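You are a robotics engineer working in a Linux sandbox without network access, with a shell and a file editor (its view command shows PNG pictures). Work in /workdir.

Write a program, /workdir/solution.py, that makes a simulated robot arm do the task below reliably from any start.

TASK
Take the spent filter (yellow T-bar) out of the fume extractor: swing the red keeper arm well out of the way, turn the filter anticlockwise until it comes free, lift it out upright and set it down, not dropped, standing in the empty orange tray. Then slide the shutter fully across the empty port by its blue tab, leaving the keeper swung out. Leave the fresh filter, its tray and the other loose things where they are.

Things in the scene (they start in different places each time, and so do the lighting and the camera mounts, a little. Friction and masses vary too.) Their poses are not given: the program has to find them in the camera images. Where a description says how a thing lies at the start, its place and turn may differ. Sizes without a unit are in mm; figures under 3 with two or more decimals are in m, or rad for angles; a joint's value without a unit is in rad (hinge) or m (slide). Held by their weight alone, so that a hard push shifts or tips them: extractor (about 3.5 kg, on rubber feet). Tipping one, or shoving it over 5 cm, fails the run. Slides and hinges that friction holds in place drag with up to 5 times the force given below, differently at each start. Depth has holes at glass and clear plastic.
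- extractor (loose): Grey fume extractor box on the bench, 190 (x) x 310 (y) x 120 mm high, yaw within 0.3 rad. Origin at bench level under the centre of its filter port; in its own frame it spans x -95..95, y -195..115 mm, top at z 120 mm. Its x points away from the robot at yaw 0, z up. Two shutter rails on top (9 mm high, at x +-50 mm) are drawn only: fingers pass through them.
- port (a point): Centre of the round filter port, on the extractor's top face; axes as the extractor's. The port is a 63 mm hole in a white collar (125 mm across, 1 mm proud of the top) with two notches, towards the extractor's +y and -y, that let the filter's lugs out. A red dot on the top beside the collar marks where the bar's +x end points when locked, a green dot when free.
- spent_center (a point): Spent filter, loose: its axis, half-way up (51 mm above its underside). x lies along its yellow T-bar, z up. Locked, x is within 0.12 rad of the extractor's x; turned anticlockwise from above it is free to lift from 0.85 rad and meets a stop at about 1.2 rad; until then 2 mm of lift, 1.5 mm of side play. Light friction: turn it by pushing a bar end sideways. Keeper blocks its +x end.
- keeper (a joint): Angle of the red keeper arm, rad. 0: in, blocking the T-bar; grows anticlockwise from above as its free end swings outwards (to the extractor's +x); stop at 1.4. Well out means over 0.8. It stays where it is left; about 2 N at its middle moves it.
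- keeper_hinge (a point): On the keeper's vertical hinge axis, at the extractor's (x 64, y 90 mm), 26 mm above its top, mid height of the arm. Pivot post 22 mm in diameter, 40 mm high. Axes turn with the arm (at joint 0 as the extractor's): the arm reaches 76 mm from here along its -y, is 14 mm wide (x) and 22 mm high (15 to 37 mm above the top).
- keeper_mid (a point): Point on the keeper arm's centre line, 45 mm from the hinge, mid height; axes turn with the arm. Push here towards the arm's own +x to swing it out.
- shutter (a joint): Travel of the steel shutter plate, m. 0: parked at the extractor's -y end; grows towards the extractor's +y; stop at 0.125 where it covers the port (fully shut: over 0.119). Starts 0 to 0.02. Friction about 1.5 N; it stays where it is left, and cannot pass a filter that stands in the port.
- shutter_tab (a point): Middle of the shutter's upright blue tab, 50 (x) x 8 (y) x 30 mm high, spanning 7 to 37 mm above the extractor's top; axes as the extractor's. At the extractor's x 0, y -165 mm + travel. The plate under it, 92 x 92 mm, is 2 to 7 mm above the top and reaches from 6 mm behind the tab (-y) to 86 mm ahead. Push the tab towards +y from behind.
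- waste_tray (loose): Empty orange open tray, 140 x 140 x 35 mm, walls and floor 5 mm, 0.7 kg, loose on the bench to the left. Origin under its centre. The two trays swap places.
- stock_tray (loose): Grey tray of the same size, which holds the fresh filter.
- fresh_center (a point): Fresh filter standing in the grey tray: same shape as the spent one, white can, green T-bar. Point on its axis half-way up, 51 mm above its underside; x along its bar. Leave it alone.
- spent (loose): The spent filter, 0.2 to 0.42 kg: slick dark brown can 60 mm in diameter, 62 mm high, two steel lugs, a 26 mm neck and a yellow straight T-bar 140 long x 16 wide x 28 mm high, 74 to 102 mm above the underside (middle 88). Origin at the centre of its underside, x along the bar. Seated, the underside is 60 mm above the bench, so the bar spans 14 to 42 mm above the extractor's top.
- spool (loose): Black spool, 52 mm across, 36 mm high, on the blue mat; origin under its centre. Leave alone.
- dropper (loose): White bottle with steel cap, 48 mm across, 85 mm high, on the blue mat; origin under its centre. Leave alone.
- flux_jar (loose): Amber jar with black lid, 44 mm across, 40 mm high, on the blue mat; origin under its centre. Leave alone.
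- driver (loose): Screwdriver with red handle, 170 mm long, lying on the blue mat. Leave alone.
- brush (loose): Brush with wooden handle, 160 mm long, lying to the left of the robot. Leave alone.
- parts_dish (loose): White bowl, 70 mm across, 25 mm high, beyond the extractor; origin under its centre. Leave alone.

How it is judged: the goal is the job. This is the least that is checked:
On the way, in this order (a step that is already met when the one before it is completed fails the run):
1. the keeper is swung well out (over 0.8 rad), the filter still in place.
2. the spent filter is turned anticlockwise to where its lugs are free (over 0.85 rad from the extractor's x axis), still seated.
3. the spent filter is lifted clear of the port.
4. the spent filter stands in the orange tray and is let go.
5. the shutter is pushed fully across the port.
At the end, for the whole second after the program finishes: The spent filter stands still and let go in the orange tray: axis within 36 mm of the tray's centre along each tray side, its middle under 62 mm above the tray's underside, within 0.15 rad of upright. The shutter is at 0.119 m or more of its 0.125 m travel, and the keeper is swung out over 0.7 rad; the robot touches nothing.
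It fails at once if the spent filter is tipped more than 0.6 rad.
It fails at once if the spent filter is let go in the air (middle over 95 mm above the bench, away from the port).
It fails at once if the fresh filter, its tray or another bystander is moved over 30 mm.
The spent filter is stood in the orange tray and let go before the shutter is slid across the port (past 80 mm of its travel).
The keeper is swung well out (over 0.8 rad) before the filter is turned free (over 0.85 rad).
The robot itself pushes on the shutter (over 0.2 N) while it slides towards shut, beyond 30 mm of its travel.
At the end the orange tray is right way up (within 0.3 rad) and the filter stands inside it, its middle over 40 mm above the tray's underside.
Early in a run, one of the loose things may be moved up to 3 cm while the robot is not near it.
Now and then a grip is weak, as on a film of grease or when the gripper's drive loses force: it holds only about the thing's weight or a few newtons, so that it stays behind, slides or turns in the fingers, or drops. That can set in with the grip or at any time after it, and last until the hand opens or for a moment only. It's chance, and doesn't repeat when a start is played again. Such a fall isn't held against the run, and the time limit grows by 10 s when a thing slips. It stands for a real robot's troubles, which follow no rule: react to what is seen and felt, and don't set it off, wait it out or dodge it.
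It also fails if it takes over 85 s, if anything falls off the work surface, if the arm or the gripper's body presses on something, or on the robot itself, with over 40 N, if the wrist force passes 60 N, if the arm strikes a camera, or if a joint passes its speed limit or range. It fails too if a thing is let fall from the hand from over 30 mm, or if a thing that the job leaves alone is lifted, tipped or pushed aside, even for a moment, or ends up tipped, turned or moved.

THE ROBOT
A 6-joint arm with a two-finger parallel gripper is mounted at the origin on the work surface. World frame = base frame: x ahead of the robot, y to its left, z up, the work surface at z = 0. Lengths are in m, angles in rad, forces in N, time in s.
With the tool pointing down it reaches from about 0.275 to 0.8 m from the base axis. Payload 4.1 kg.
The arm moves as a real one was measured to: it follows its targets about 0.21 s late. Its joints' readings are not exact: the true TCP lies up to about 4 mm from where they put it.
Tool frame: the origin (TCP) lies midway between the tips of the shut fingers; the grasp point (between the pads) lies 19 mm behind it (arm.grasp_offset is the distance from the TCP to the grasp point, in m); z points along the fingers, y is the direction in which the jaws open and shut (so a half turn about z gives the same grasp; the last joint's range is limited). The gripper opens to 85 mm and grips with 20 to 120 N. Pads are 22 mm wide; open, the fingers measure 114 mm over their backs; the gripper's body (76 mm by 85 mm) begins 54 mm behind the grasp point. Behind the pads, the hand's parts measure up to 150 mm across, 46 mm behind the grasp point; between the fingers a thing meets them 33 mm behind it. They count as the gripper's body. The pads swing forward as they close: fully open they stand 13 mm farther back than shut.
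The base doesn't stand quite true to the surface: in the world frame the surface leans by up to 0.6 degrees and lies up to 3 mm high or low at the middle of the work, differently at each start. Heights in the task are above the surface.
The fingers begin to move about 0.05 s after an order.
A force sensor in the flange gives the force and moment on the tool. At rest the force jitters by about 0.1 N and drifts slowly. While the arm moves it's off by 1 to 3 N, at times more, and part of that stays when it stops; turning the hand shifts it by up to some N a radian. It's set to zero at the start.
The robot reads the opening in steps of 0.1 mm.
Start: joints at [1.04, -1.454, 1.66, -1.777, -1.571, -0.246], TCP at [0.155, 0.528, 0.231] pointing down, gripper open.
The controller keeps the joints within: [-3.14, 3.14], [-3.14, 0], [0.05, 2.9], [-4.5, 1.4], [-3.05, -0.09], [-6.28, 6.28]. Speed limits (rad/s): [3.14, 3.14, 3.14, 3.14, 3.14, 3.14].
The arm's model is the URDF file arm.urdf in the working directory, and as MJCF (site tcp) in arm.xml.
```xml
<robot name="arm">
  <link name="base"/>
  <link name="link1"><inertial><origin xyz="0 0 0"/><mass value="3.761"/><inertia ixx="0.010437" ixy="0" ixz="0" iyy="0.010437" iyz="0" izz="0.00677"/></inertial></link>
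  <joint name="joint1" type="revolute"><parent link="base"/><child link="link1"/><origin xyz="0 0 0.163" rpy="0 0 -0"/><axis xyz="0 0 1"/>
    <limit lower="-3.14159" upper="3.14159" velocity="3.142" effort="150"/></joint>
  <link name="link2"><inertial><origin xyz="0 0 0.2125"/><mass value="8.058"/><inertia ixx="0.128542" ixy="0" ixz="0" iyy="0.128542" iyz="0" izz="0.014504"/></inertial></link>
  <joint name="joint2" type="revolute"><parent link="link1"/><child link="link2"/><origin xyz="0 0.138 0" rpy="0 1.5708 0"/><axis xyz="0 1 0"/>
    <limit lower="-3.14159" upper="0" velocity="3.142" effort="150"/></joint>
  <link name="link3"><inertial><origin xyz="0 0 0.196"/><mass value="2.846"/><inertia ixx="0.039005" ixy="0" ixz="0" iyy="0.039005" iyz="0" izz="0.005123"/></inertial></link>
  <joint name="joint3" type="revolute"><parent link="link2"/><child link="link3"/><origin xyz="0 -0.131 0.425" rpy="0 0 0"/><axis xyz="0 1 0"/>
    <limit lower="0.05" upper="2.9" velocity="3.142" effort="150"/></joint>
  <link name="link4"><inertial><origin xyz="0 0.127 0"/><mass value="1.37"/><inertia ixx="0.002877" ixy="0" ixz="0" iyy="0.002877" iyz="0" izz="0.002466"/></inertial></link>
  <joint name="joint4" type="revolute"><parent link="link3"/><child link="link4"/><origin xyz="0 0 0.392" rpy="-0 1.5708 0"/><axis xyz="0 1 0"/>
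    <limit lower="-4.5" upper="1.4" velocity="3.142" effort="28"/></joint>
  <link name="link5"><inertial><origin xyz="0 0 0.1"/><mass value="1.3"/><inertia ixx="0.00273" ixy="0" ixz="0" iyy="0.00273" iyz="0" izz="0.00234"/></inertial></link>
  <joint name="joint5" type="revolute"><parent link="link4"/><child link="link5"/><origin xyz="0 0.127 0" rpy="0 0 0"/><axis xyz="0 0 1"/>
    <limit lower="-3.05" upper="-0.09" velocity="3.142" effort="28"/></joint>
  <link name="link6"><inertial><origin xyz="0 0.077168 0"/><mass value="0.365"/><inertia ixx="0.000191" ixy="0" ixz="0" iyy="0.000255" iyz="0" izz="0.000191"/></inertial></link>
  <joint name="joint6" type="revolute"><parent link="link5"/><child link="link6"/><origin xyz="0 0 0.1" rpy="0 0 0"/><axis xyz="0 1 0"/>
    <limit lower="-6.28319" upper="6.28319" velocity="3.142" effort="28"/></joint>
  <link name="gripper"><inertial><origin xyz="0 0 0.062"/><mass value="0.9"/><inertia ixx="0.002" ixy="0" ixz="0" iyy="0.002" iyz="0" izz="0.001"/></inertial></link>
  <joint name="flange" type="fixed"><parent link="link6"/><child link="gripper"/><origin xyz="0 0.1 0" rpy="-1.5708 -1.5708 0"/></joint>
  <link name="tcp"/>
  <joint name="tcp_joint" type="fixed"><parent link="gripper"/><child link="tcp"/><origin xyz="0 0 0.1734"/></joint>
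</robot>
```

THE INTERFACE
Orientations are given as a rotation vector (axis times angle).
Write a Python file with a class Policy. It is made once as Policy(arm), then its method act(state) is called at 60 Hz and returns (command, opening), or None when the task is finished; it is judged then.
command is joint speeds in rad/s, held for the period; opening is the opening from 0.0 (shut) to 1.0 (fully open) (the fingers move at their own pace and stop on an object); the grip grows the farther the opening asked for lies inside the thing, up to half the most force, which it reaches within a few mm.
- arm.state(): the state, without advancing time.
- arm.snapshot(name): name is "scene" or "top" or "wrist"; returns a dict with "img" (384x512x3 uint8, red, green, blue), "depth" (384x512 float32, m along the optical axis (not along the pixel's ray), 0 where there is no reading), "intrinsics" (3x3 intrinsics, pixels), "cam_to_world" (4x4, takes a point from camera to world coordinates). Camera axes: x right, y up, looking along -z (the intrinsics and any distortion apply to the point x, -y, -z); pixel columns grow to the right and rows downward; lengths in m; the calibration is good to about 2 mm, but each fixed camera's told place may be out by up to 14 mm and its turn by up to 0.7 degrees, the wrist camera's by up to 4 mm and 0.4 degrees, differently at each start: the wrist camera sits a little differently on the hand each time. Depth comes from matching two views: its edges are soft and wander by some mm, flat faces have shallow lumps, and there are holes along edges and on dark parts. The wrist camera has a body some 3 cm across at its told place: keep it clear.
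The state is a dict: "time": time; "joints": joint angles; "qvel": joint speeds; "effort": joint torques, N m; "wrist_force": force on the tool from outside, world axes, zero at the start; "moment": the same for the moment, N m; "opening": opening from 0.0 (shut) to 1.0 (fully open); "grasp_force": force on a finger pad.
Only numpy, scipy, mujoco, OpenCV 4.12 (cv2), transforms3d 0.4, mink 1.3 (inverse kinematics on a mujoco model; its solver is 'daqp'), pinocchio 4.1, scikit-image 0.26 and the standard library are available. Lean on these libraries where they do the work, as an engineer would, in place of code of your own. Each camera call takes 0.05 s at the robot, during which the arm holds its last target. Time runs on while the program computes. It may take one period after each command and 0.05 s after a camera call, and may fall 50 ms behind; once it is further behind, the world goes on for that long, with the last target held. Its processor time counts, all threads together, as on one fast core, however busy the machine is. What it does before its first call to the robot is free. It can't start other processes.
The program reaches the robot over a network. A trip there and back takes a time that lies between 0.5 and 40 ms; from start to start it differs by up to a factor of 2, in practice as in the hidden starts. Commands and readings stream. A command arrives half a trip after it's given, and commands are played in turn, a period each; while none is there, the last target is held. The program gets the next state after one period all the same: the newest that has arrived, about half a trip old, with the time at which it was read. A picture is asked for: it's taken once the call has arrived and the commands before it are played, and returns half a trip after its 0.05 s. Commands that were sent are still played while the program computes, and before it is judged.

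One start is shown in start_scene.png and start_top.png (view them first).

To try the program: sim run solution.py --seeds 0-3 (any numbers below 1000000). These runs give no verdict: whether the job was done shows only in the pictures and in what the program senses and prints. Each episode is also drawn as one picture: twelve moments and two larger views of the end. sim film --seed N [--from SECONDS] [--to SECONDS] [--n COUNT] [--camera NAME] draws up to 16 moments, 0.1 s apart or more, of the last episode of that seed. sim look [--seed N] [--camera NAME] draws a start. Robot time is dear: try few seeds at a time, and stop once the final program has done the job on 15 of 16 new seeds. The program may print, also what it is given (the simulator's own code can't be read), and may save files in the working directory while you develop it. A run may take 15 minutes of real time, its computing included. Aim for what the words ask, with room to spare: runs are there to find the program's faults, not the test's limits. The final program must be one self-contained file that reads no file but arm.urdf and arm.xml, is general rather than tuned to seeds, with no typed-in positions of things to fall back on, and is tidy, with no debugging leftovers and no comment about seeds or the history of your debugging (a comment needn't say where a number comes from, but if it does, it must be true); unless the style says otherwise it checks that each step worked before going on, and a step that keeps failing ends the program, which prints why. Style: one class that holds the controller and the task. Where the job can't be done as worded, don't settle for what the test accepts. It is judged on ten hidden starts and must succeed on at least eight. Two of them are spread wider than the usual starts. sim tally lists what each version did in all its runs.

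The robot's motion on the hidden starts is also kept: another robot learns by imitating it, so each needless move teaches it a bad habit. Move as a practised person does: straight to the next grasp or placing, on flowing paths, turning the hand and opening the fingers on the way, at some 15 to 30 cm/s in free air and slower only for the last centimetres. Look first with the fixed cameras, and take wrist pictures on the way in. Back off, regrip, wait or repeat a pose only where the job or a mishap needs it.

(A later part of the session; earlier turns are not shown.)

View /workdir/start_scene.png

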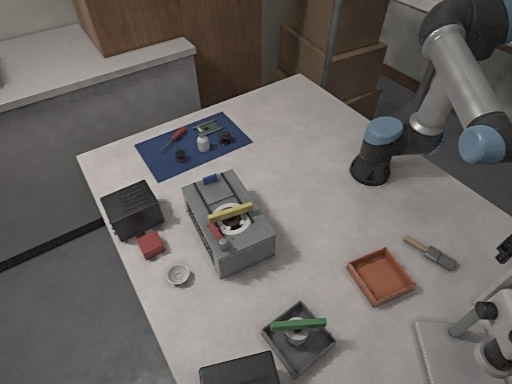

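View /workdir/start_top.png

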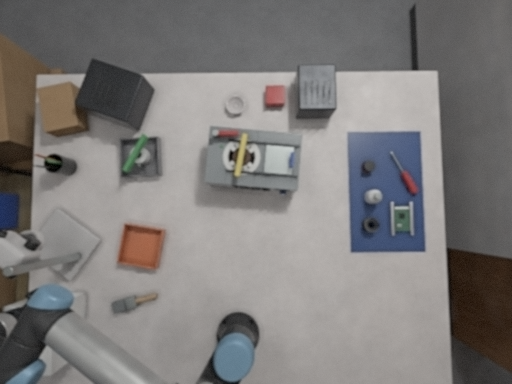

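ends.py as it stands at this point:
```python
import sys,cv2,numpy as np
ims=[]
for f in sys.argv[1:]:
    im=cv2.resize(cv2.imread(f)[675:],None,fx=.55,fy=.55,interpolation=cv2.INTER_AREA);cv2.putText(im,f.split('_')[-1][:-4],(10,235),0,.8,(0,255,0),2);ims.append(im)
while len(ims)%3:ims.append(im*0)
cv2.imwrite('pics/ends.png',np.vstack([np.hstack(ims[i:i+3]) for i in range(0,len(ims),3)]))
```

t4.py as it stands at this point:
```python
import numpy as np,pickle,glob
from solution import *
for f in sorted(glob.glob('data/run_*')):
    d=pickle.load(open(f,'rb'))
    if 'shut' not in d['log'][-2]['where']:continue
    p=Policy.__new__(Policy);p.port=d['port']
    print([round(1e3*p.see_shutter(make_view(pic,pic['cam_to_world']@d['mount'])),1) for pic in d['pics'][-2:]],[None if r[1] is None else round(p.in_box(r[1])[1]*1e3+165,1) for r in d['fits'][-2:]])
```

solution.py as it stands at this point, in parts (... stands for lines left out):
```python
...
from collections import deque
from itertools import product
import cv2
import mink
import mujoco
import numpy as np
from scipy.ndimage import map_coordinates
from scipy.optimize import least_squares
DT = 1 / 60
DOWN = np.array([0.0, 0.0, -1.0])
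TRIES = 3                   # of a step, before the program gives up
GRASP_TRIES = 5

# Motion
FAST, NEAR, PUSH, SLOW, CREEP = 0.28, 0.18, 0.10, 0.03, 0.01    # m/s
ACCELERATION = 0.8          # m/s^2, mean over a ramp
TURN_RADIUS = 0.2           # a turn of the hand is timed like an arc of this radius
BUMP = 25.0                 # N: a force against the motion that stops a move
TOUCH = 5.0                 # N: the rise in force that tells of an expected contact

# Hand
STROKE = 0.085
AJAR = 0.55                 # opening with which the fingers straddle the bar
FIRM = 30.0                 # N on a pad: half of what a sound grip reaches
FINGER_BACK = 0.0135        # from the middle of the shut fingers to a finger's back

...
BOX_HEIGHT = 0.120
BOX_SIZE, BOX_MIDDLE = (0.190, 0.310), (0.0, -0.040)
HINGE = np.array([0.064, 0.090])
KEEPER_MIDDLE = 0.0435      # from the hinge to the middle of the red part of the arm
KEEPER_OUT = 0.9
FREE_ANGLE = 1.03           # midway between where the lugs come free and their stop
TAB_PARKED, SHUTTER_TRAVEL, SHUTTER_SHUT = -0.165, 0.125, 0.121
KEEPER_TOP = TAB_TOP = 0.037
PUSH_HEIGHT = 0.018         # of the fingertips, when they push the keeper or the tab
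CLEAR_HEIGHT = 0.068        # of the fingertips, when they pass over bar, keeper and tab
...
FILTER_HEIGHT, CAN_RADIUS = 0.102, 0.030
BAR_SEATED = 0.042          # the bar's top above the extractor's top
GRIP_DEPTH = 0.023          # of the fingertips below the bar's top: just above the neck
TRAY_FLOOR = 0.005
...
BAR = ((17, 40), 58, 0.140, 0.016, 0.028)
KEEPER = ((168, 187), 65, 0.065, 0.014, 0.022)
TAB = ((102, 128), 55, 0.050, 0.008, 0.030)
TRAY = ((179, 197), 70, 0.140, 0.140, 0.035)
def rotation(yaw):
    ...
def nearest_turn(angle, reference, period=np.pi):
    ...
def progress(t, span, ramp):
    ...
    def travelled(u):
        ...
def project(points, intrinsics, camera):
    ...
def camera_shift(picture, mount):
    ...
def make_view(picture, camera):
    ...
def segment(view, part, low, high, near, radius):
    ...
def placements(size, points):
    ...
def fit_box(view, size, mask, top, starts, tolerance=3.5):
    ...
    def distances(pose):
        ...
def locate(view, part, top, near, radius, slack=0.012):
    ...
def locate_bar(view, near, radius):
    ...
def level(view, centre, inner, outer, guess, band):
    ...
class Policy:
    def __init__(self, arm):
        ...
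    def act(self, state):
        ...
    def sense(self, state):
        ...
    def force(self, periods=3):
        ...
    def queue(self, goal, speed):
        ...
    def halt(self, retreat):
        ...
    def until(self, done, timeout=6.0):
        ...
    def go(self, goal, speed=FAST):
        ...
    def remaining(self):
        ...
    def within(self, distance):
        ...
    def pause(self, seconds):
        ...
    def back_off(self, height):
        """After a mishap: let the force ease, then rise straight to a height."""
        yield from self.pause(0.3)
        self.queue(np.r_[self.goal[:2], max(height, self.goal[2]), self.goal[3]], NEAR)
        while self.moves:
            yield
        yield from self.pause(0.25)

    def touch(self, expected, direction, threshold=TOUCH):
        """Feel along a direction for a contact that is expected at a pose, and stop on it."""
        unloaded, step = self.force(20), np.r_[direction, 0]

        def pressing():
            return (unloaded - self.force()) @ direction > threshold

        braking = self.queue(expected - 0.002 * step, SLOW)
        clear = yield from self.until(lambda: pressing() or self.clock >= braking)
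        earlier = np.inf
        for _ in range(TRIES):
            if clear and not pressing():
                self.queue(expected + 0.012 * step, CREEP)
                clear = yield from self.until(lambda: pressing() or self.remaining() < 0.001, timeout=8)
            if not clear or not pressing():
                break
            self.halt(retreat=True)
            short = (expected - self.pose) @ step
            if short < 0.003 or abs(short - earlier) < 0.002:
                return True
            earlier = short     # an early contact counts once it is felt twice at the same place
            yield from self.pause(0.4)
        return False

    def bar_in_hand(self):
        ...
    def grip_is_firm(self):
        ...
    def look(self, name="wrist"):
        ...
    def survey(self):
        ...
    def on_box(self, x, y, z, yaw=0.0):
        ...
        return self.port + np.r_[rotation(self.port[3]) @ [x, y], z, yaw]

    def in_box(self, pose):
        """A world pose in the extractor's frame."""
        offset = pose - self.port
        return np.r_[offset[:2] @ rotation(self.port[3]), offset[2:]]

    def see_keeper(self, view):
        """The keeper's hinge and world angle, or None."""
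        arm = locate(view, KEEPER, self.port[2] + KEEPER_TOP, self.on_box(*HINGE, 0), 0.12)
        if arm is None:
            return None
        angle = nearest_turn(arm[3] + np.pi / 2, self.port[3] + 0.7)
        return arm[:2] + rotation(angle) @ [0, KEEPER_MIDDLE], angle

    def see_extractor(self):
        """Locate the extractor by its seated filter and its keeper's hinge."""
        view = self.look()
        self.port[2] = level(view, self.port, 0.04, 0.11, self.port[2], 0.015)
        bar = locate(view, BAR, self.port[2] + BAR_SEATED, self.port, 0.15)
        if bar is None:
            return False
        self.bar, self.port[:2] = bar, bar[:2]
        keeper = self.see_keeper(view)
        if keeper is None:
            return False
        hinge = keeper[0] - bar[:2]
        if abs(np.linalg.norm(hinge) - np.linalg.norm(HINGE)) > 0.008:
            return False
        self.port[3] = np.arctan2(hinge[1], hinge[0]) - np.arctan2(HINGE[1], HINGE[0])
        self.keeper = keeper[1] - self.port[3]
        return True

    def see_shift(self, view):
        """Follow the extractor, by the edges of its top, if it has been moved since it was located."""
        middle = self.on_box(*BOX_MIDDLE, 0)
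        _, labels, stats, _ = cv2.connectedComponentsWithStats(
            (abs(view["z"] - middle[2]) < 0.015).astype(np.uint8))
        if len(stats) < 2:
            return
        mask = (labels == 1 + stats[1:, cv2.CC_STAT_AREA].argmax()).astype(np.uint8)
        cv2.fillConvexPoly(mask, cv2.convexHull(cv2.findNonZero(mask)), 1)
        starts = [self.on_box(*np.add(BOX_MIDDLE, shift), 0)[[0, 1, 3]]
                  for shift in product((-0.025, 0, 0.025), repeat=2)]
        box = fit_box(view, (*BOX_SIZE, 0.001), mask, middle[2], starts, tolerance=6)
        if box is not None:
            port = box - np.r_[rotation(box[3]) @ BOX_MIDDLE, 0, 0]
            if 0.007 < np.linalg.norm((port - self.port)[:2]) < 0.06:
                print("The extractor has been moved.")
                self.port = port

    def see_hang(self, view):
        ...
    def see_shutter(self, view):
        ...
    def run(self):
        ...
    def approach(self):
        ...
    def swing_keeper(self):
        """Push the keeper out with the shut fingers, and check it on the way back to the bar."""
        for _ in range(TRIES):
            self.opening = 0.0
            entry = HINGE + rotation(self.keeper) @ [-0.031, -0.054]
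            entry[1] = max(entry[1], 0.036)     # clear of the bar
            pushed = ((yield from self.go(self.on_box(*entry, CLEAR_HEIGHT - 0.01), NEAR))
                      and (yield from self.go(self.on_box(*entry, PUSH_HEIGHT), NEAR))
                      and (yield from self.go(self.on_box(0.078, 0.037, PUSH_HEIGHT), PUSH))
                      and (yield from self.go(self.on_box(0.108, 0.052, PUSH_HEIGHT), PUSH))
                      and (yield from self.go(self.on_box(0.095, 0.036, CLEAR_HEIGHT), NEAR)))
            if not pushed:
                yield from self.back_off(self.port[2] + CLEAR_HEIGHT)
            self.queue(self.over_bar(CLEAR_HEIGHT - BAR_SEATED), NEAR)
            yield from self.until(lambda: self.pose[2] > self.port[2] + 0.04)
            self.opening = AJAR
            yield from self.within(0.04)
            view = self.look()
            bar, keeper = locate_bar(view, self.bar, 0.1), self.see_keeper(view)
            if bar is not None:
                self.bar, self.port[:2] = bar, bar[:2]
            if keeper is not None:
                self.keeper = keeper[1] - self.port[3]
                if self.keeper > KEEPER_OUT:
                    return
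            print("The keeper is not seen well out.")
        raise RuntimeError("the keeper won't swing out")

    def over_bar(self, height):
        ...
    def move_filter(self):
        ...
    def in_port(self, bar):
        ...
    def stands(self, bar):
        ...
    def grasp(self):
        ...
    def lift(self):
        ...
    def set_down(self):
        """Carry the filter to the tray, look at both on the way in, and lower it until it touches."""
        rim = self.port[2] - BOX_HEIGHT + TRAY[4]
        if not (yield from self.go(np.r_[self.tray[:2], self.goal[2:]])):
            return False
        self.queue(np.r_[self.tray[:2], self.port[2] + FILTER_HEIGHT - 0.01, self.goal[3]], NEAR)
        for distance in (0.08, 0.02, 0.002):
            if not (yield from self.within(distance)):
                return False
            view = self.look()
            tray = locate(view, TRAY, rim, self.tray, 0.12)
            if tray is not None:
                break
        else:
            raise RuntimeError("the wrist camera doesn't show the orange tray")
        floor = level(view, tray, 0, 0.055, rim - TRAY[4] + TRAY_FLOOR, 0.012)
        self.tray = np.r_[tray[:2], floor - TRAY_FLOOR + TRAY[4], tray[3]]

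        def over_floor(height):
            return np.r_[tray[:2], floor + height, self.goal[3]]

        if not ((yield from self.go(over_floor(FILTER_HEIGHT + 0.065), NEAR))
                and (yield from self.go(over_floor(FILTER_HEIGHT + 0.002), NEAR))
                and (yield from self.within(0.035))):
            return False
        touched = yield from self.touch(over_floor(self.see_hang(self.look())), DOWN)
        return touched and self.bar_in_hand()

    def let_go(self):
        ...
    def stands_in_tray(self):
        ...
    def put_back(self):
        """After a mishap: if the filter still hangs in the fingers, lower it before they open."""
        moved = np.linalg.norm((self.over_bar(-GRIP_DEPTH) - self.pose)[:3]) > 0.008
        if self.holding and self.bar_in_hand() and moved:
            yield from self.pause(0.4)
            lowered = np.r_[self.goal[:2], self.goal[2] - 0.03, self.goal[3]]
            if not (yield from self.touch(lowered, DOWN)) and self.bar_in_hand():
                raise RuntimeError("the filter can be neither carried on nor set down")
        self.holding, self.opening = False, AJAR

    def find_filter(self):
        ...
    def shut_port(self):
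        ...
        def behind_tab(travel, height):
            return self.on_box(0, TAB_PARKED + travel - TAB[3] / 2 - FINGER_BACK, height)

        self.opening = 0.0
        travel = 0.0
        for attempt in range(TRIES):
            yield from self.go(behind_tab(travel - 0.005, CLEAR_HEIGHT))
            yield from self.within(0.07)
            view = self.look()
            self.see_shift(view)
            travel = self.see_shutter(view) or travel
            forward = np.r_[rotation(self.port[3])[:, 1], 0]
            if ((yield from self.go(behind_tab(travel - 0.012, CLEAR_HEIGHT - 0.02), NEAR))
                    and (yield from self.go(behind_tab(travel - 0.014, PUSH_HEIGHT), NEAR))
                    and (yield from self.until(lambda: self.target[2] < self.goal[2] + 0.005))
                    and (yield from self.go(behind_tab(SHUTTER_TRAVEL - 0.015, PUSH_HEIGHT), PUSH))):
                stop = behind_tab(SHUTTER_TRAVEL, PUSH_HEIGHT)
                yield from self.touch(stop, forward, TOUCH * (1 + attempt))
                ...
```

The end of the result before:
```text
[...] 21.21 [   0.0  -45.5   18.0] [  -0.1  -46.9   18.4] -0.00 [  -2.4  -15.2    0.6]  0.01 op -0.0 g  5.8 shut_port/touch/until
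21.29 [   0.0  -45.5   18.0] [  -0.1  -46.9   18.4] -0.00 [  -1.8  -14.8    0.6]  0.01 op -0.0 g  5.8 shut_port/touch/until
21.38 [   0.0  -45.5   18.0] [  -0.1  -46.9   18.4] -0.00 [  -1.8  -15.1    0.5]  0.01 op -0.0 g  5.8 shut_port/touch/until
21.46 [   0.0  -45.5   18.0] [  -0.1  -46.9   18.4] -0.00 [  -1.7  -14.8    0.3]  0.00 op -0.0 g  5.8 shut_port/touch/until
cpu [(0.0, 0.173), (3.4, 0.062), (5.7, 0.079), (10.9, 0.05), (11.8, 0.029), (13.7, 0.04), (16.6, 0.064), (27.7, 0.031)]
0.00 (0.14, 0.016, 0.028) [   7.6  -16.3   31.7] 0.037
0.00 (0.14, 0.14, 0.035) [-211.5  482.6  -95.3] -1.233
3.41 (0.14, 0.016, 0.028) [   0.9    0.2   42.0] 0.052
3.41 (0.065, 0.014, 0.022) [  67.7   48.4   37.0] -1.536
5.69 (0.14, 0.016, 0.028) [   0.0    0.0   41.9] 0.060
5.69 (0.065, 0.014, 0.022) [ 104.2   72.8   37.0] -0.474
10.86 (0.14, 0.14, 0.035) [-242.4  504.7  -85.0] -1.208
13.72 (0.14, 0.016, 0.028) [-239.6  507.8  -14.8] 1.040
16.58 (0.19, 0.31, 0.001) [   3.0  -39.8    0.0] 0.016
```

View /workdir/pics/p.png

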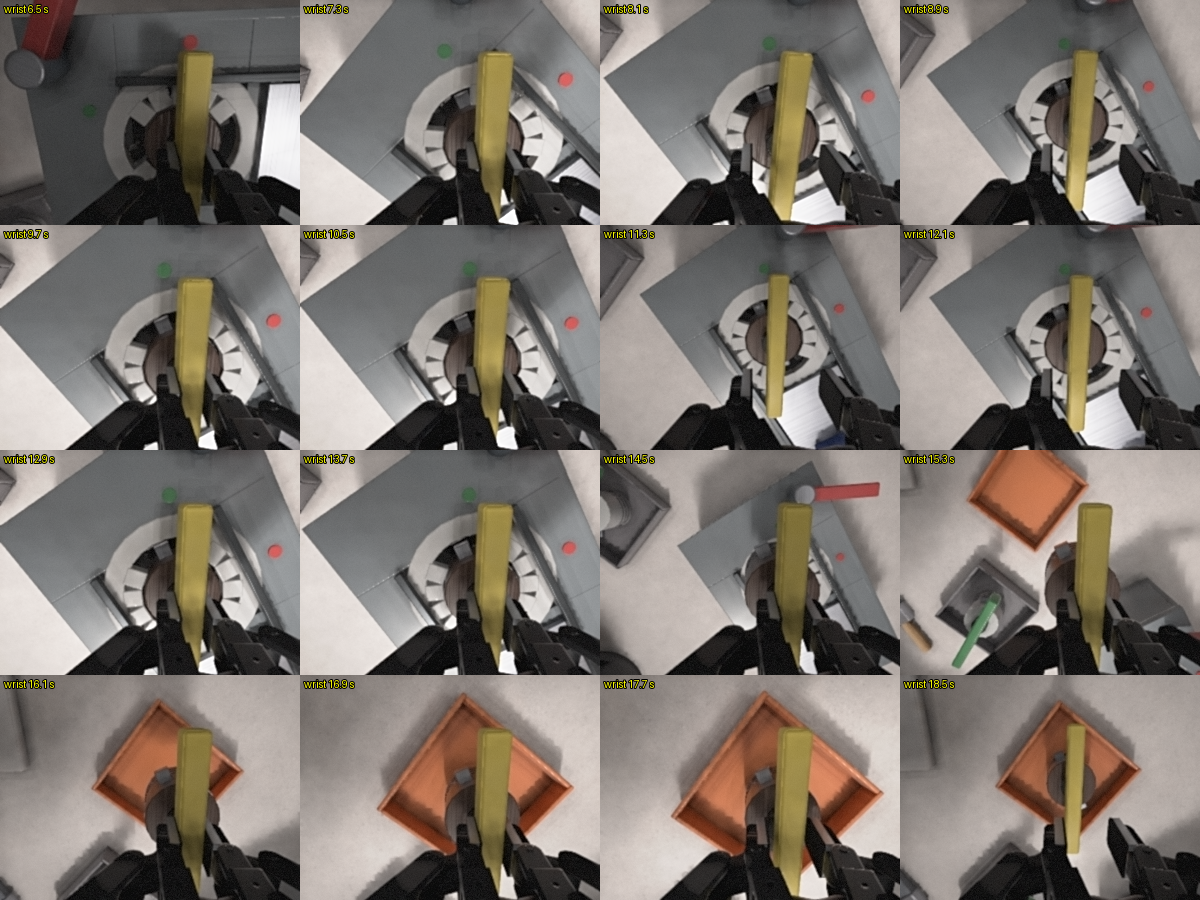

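```bash
cd /workdir; python - <<'E'
s=open('solution.py').read()
def rep(a,b):
    global s
    assert s.count(a)==1,a
    s=s.replace(a,b)
def between(a,b,new):
    global s
    i=s.index(a);j=s.index(b,i) if b else len(s);s=s[:i]+new+s[j:]
rep("TOUCH = 5.0                 # N: the rise in force that tells of an expected contact\n",
"""FLOOR_TOUCH = 5.0           # N: the rise in force that tells that the filter stands
STOP_TOUCH = 2.5            # N: the same for the shutter's stop; a little more shoves the extractor
""")
rep('''    def touch(self, expected, direction, threshold=TOUCH):
        """Feel along a direction for a contact that is expected at a pose, and stop on it."""''','''    def touch(self, expected, direction, threshold, beyond):
        """Feel for a contact expected at a pose, going at most a distance beyond, and stop on it."""''')
rep('''                self.queue(expected + 0.012 * step, CREEP)
                clear = yield from self.until(lambda: pressing() or self.remaining() < 0.001, timeout=8)
''','''                end = self.queue(expected + beyond * step, CREEP) + LAG
                clear = yield from self.until(lambda: pressing() or self.clock >= end)
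''')
rep("ACCELERATION = 0.8 ","LAG = 0.3                   # s by which the arm and its readings trail the target\nACCELERATION = 0.8 ")
rep("self.touch(over_floor(self.see_hang(self.look())), DOWN)","self.touch(standing, DOWN, FLOOR_TOUCH, 0.012)")
rep("        touched = yield from","        standing = over_floor(self.see_hang(self.look()))\n        touched = yield from")
rep("self.touch(lowered, DOWN))","self.touch(lowered, DOWN, FLOOR_TOUCH, 0.012))")
rep("self.touch(stop, forward, TOUCH * (1 + attempt))","self.touch(stop, forward, STOP_TOUCH * 3 ** attempt, 0.004 * (1 + attempt))")
between("    def see_keeper","    def see_shift",'''    def see_extractor(self):
        """Locate the extractor by its seated filter and its keeper, and read the keeper's angle."""
        view = self.look()
        self.port[2] = level(view, self.port, 0.04, 0.11, self.port[2], 0.015)
        bar = locate(view, BAR, self.port[2] + BAR_SEATED, self.port, 0.15)
        if bar is None:
            return False
        self.bar, self.port[:2] = bar, bar[:2]
        keeper = locate(view, KEEPER, self.port[2] + KEEPER_TOP, self.on_box(*HINGE, 0), 0.12)
        if keeper is None:
            return False
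        angle = nearest_turn(keeper[3] + np.pi / 2, self.port[3] + 0.7)
        hinge = keeper[:2] + rotation(angle) @ [0, KEEPER_MIDDLE] - bar[:2]
        if abs(np.linalg.norm(hinge) - np.linalg.norm(HINGE)) > 0.008:
            return False
        self.port[3] = np.arctan2(hinge[1], hinge[0]) - np.arctan2(HINGE[1], HINGE[0])
        self.keeper = angle - self.port[3]
        return True

''')
between("            view = self.look()\n            bar, keeper","            print(\"The keeper is not",'''            if self.see_extractor() and self.keeper > KEEPER_OUT:
                return
''')
open('solution.py','w').write(s)
E
cat > t5.py <<'E'
import numpy as np,pickle,glob
from solution import *
np.set_printoptions(precision=1,suppress=True,linewidth=200)
for f in sorted(glob.glob('data/run_*')):
    d=pickle.load(open(f,'rb'));p=Policy.__new__(Policy);pic=[x for x in d['pics'] if x['name']=='wrist'][1]
    p.port=d['port'].copy();p.look=lambda:make_view(pic,pic['cam_to_world']@d['mount'])
    print(p.see_extractor(),(p.port-d['port'])*1e3,round(p.keeper,2))
E
python t5.py; cat solution.py hooks.py > dev.py; sim run dev.py --seeds 111
```

```text
True [-2.1  0.6 -0.  -6. ] 1.1
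True [-0.8 -0.8  0.1 -2.6] 1.13
True [ 0.2 -0.4  0.1  7.6] 1.12
True [-0.9  0.3  0.  -3.8] 1.13
True [-0.8 -0.3 -0.2 -2.3] 1.12
True [-1.6  0.6 -0.2 -7.7] 1.11
True [-0.1 -0.7 -0.3  3.1] 1.13
True [-1.1 -0.5 -0.3  3.7] 1.09
True [ 0.2 -0.4  0.1  7.6] 1.12
True [-0.1 -0.7 -0.3  3.1] 1.13
True [ 0.3  0.1  0.  -3.8] 1.13
True [0.3 0.1 0.2 0.1] 1.1
True [ 0.3  0.2 -0.2  0.6] 1.08
True [ 0.2  0.1  0.2 -2. ] 1.1
True [ 0.3  0.2 -0.2  1.3] 1.07
True [0.3 0.1 0.1 6.1] 1.1
True [0.1 0.1 0.2 2.7] 1.09
seed 111: ran (21.81 s)
  peaks (forces smoothed over 0.04 s; joint_speed as a share of its limit): {'wrist_N': 20.84, 'joint_speed': 0.44}
  printed:
    data/run_1799219512347266442.pkl
    hang 79.4
    Done: keeper at 1.09 rad, filter in the tray, shutter at 0.126 m.
    port [ 0.5746 -0.1308  0.1174  0.0864] tray [ 0.2909  0.3518  0.0289 -1.1245] bar [0.2932 0.3551 0.1023 1.1269] mount [-0.7  0.9 -1. ]
seed 111 drawn, picture: /workdir/pics/film_46_111.png
1 run
```

```bash
cd /workdir; python - <<'E'
import pickle,numpy as np
d=pickle.load(open('data/run_1799219512347266442.pkl','rb'));L=d['log'];pk={}
for l in L:
    k='/'.join(l['where'].split('/')[:2]);pk[k]=max(pk.get(k,0),round(float(np.linalg.norm(l['wrist_force'])),1))
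print(pk)
t=np.array([l['time'] for l in L]);P=np.array([l['pose'][:3] for l in L]);T=np.arange(0,t[-1],.2)
print((np.linalg.norm(np.diff(np.c_[[np.interp(T,t,P[:,i]) for i in range(3)]].T,axis=0),axis=1)/.2*100).round().astype(int))
E
sim run solution.py --seeds 200-207 | grep -v -e drawn -e printed
```

```text
{'approach/go': 4.8, 'approach/within': 3.3, 'swing_keeper/go': 11.6, 'swing_keeper/until': 9.5, 'swing_keeper/within': 3.9, 'move_filter/grasp': 4.1, 'move_filter/lift': 10.6, 'move_filter/set_down': 6.0, 'move_filter/let_go': 27.7, 'shut_port/go': 17.9, 'shut_port/within': 4.7, 'shut_port/until': 3.2, 'shut_port/touch': 15.8, '': 4.1}
[ 0  1 11 23 26 27 28 28 28 28 28 28 28 28 28 26 20 16 11 11 13  9  9 10
  6 13 13 16 17  8  4  8  9  4  0  0  0  0  0  0  0  2  6 15 17 15 22 27
 28 28 28 28 28 28 25 15 19 17 17 12  4  3  3  3  2  1  1  9 22 16 11 22
 27 28 28 28 28 28 28 28 28 28 28 21  9 11  9  7  9 10 10 10  8  4  3  1
  1  1  1  4 14 14]
seed 200: ran (22.48 s)
  peaks (forces smoothed over 0.04 s; joint_speed as a share of its limit): {'wrist_N': 17.98, 'joint_speed': 0.44}
    The grip has weakened during the turn.
    Done: keeper at 1.11 rad, filter in the tray, shutter at 0.125 m.
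seed 201: ran (20.73 s)
  peaks (forces smoothed over 0.04 s; joint_speed as a share of its limit): {'wrist_N': 11.84, 'joint_speed': 0.44}
    Done: keeper at 1.09 rad, filter in the tray, shutter at 0.125 m.
seed 202: ran (20.87 s)
  peaks (forces smoothed over 0.04 s; joint_speed as a share of its limit): {'wrist_N': 16.16, 'joint_speed': 0.44}
    Done: keeper at 1.11 rad, filter in the tray, shutter at 0.125 m.
seed 203: ran (20.07 s)
  peaks (forces smoothed over 0.04 s; joint_speed as a share of its limit): {'wrist_N': 16.28, 'joint_speed': 0.44}
    Done: keeper at 1.11 rad, filter in the tray, shutter at 0.126 m.
seed 204: ran (19.16 s)
  peaks (forces smoothed over 0.04 s; joint_speed as a share of its limit): {'wrist_N': 18.26, 'joint_speed': 0.44}
    Done: keeper at 1.11 rad, filter in the tray, shutter at 0.125 m.
seed 205: ran (20.19 s)
  peaks (forces smoothed over 0.04 s; joint_speed as a share of its limit): {'wrist_N': 18.2, 'joint_speed': 0.44}
    Done: keeper at 1.10 rad, filter in the tray, shutter at 0.125 m.
seed 206: ran (21.52 s)
  peaks (forces smoothed over 0.04 s; joint_speed as a share of its limit): {'wrist_N': 12.88, 'joint_speed': 0.44}
    Done: keeper at 1.11 rad, filter in the tray, shutter at 0.125 m.
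seed 207: ran (20.61 s)
  peaks (forces smoothed over 0.04 s; joint_speed as a share of its limit): {'wrist_N': 16.72, 'joint_speed': 0.44}
    Done: keeper at 1.10 rad, filter in the tray, shutter at 0.125 m.
8 run
```

```bash
cd /workdir; sim run solution.py --seeds 208-215 | grep -v -e drawn -e printed; python ends.py $(ls pics/film_*_2[01][0-9].png | sort -t_ -k3); sim tally solution.py | tail -3; sed -n 1,62p solution.py; awk 'length>110' solution.py; grep -n "locate_bar\|remaining" solution.py
```

View /workdir/pics/ends.png

```text
seed 208: ran (20.62 s)
  peaks (forces smoothed over 0.04 s; joint_speed as a share of its limit): {'wrist_N': 13.14, 'joint_speed': 0.44}
    Done: keeper at 1.09 rad, filter in the tray, shutter at 0.126 m.
seed 209: ran (19.7 s)
  peaks (forces smoothed over 0.04 s; joint_speed as a share of its limit): {'wrist_N': 16.39, 'joint_speed': 0.44}
    Done: keeper at 1.09 rad, filter in the tray, shutter at 0.125 m.
seed 210: ran (20.13 s)
  peaks (forces smoothed over 0.04 s; joint_speed as a share of its limit): {'wrist_N': 22.11, 'joint_speed': 0.44}
    Done: keeper at 1.11 rad, filter in the tray, shutter at 0.126 m.
seed 211: ran (20.15 s)
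  peaks (forces smoothed over 0.04 s; joint_speed as a share of its limit): {'wrist_N': 15.58, 'joint_speed': 0.44}
    Done: keeper at 1.11 rad, filter in the tray, shutter at 0.125 m.
seed 212: ran (20.47 s)
  peaks (forces smoothed over 0.04 s; joint_speed as a share of its limit): {'wrist_N': 13.66, 'joint_speed': 0.44}
    Done: keeper at 1.10 rad, filter in the tray, shutter at 0.125 m.
seed 213: ran (19.71 s)
  peaks (forces smoothed over 0.04 s; joint_speed as a share of its limit): {'wrist_N': 14.01, 'joint_speed': 0.44}
    Done: keeper at 1.11 rad, filter in the tray, shutter at 0.125 m.
seed 214: ran (21.3 s)
  peaks (forces smoothed over 0.04 s; joint_speed as a share of its limit): {'wrist_N': 16.05, 'joint_speed': 0.44}
    Done: keeper at 1.10 rad, filter in the tray, shutter at 0.125 m.
seed 215: ran (19.69 s)
  peaks (forces smoothed over 0.04 s; joint_speed as a share of its limit): {'wrist_N': 13.56, 'joint_speed': 0.44}
    Done: keeper at 1.13 rad, filter in the tray, shutter at 0.126 m.
8 run
version 16, dev.py: 1 runs, on seeds 111; peak wrist force 24 N, highest fall 0 mm, largest shift of a thing to be left alone 0 mm
version 17, dev.py: 1 runs, on seeds 111; peak wrist force 21 N, highest fall 0 mm, largest shift of a thing to be left alone 0 mm
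version 18, solution.py as it stands: 16 runs, on seeds 200-215; peak wrist force 22 N, highest fall 0 mm, largest shift of a thing to be left alone 0 mm
"""Take the spent filter out of the fume extractor, stand it in the orange tray, shut the port.

The hand always points down, so a pose is (x, y, z, yaw), with yaw the direction of the tool's
x axis: the side that the wrist camera is on. The job is a generator that yields once a control
period. It queues straight moves that overlap in time, which rounds them into one flowing path.
Parts are found by colour and located by fitting a box of their size to their outline.
"""
from collections import deque
from itertools import product

import cv2
import mink
import mujoco
import numpy as np
from scipy.ndimage import map_coordinates
from scipy.optimize import least_squares

DT = 1 / 60
DOWN = np.array([0.0, 0.0, -1.0])
TRIES = 3                   # of a step, before the program gives up
GRASP_TRIES = 5

# Motion
FAST, NEAR, PUSH, SLOW, CREEP = 0.28, 0.18, 0.10, 0.03, 0.01    # m/s
LAG = 0.3                   # s by which the arm and its readings trail the target
ACCELERATION = 0.8          # m/s^2, mean over a ramp
TURN_RADIUS = 0.2           # a turn of the hand is timed like an arc of this radius
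BUMP = 25.0                 # N: a force against the motion that stops a move
FLOOR_TOUCH = 5.0           # N: the rise in force that tells that the filter stands
STOP_TOUCH = 2.5            # N: the same for the shutter's stop; a little more shoves the extractor

# Hand
STROKE = 0.085
AJAR = 0.55                 # opening with which the fingers straddle the bar
FIRM = 30.0                 # N on a pad: half of what a sound grip reaches
FINGER_BACK = 0.0135        # from the middle of the shut fingers to a finger's back

# Extractor, in its own frame; heights are above its top
BOX_HEIGHT = 0.120
BOX_SIZE, BOX_MIDDLE = (0.190, 0.310), (0.0, -0.040)
HINGE = np.array([0.064, 0.090])
KEEPER_MIDDLE = 0.0435      # from the hinge to the middle of the red part of the arm
KEEPER_OUT = 0.9
FREE_ANGLE = 1.03           # midway between where the lugs come free and their stop
TAB_PARKED, SHUTTER_TRAVEL, SHUTTER_SHUT = -0.165, 0.125, 0.121
KEEPER_TOP = TAB_TOP = 0.037
PUSH_HEIGHT = 0.018         # of the fingertips, when they push the keeper or the tab
CLEAR_HEIGHT = 0.068        # of the fingertips, when they pass over bar, keeper and tab

# Filter and tray
FILTER_HEIGHT, CAN_RADIUS = 0.102, 0.030
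BAR_SEATED = 0.042          # the bar's top above the extractor's top
GRIP_DEPTH = 0.023          # of the fingertips below the bar's top: just above the neck
TRAY_FLOOR = 0.005

# Parts: hue range (OpenCV's 0..180, may wrap), least saturation, length, width, height
BAR = ((17, 40), 58, 0.140, 0.016, 0.028)
KEEPER = ((168, 187), 65, 0.065, 0.014, 0.022)
TAB = ((102, 128), 55, 0.050, 0.008, 0.030)
TRAY = ((179, 197), 70, 0.140, 0.140, 0.035)


206:def locate_bar(view, near, radius):
324:    def remaining(self):
329:        return (yield from self.until(lambda: self.remaining() < distance))
617:        bar = locate_bar(self.look(), self.bar, 0.1)
644:                bar = locate_bar(self.look(name), self.pose, 0.4)
```

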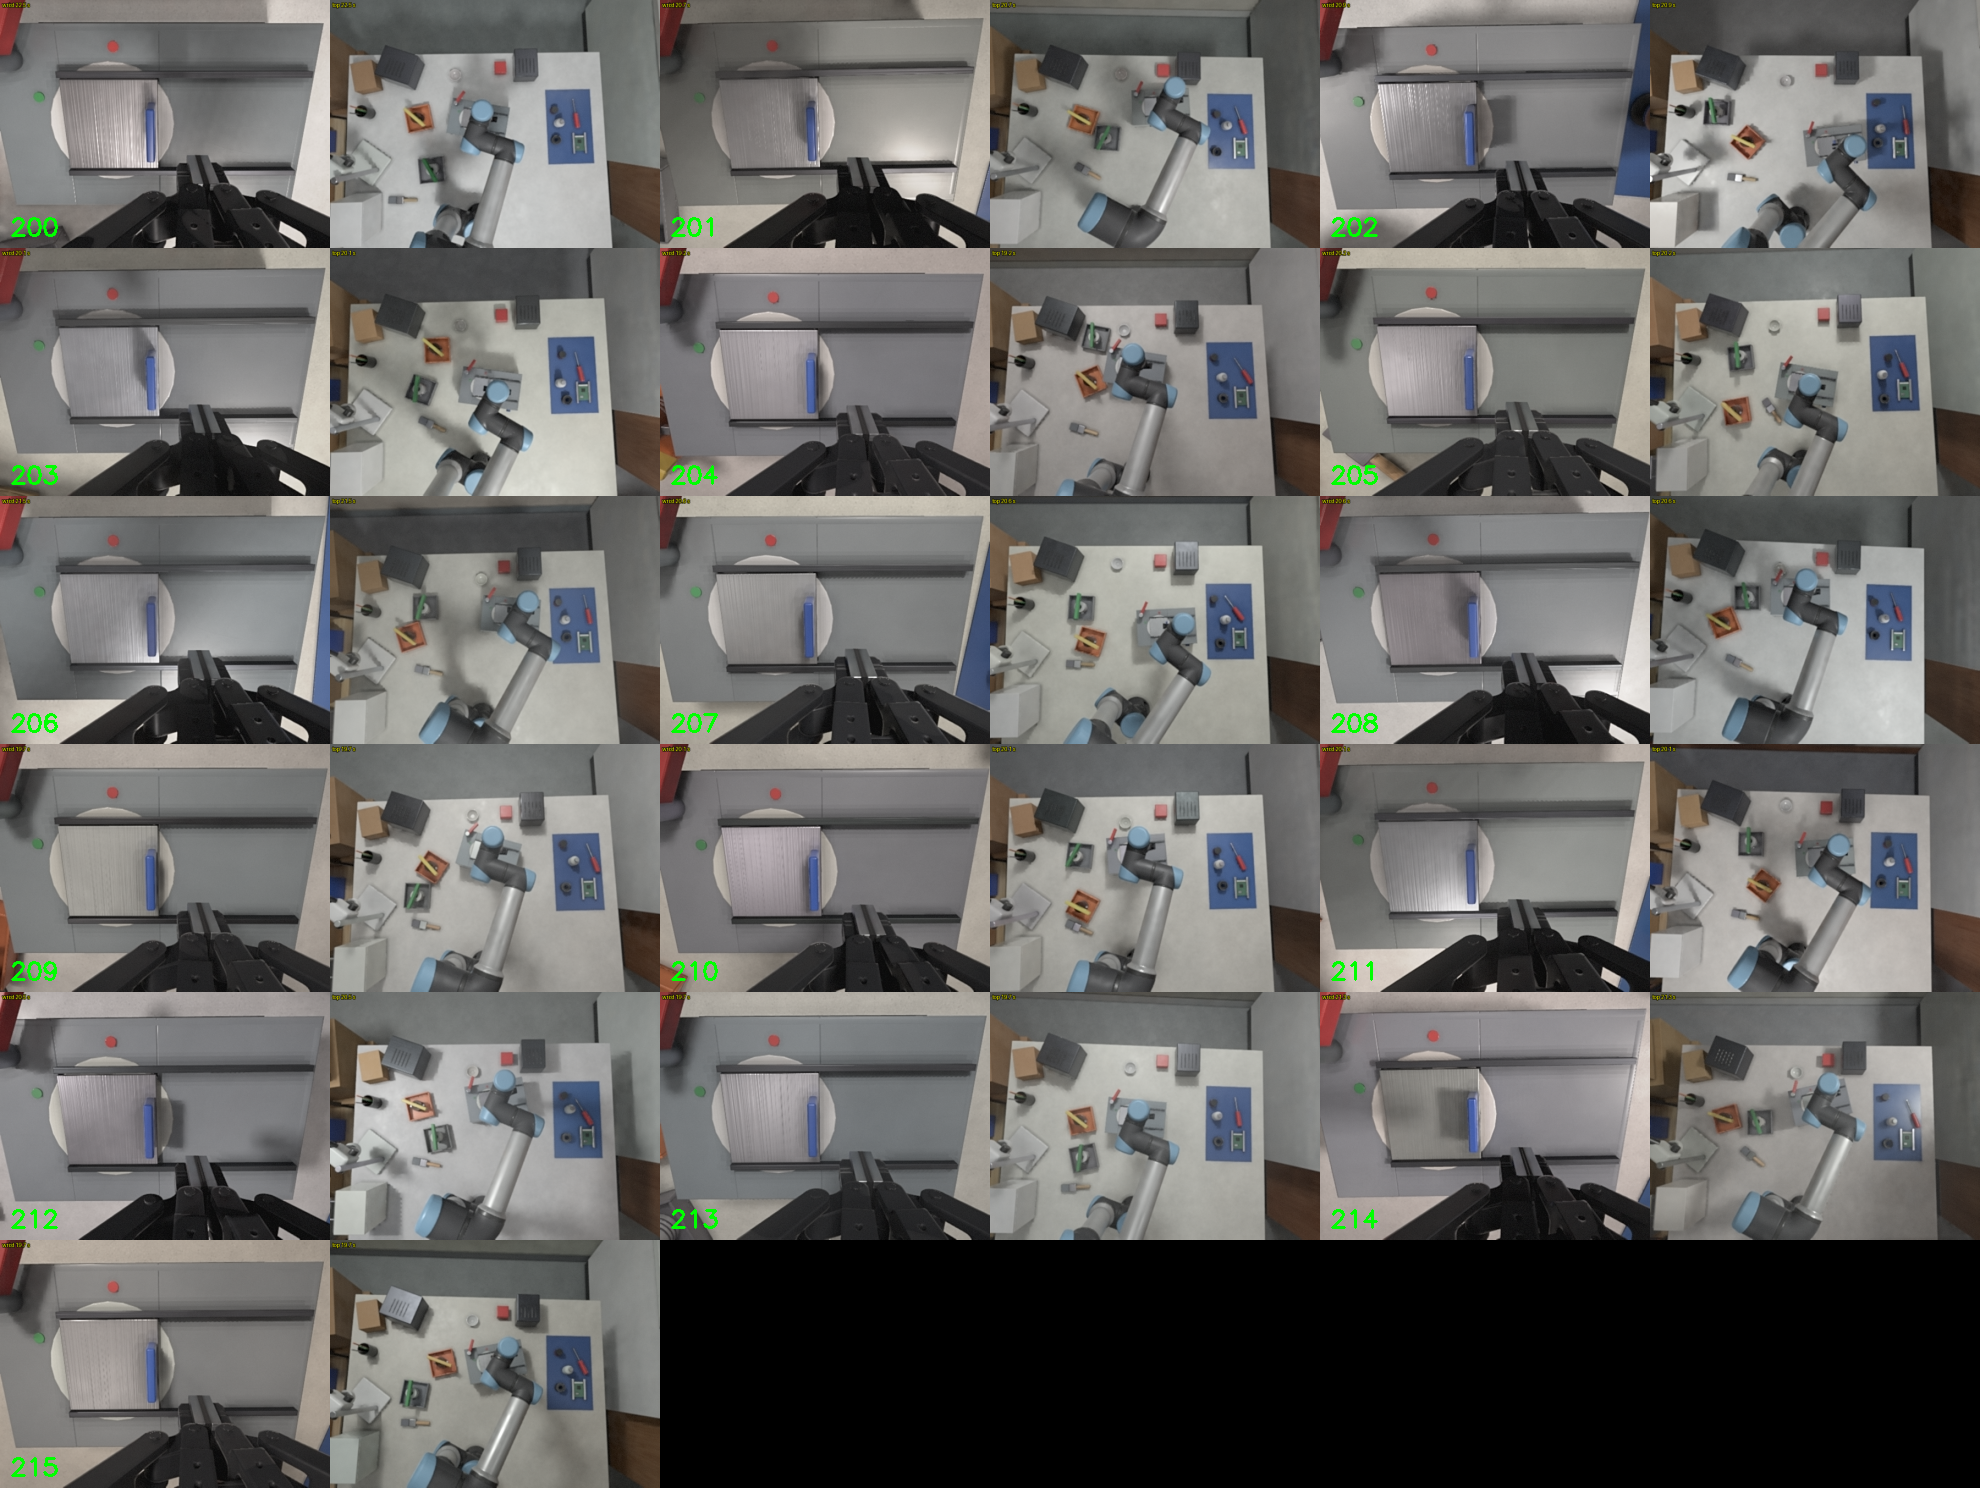

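```bash
cd /workdir; mkdir -p scratch; mv cap.py ex.py v?.py t?.py f?.py fault.py hooks.py dev.py show.py ends.py o.txt data scratch/; rm -rf __pycache__; ls; sim tally solution.py | tail -1
```

```text
arm.urdf
arm.xml
pics
scratch
solution.py
start_scene.png
start_top.png
version 18, solution.py as it stands: 16 runs, on seeds 200-215; peak wrist force 22 N, highest fall 0 mm, largest shift of a thing to be left alone 0 mm
```

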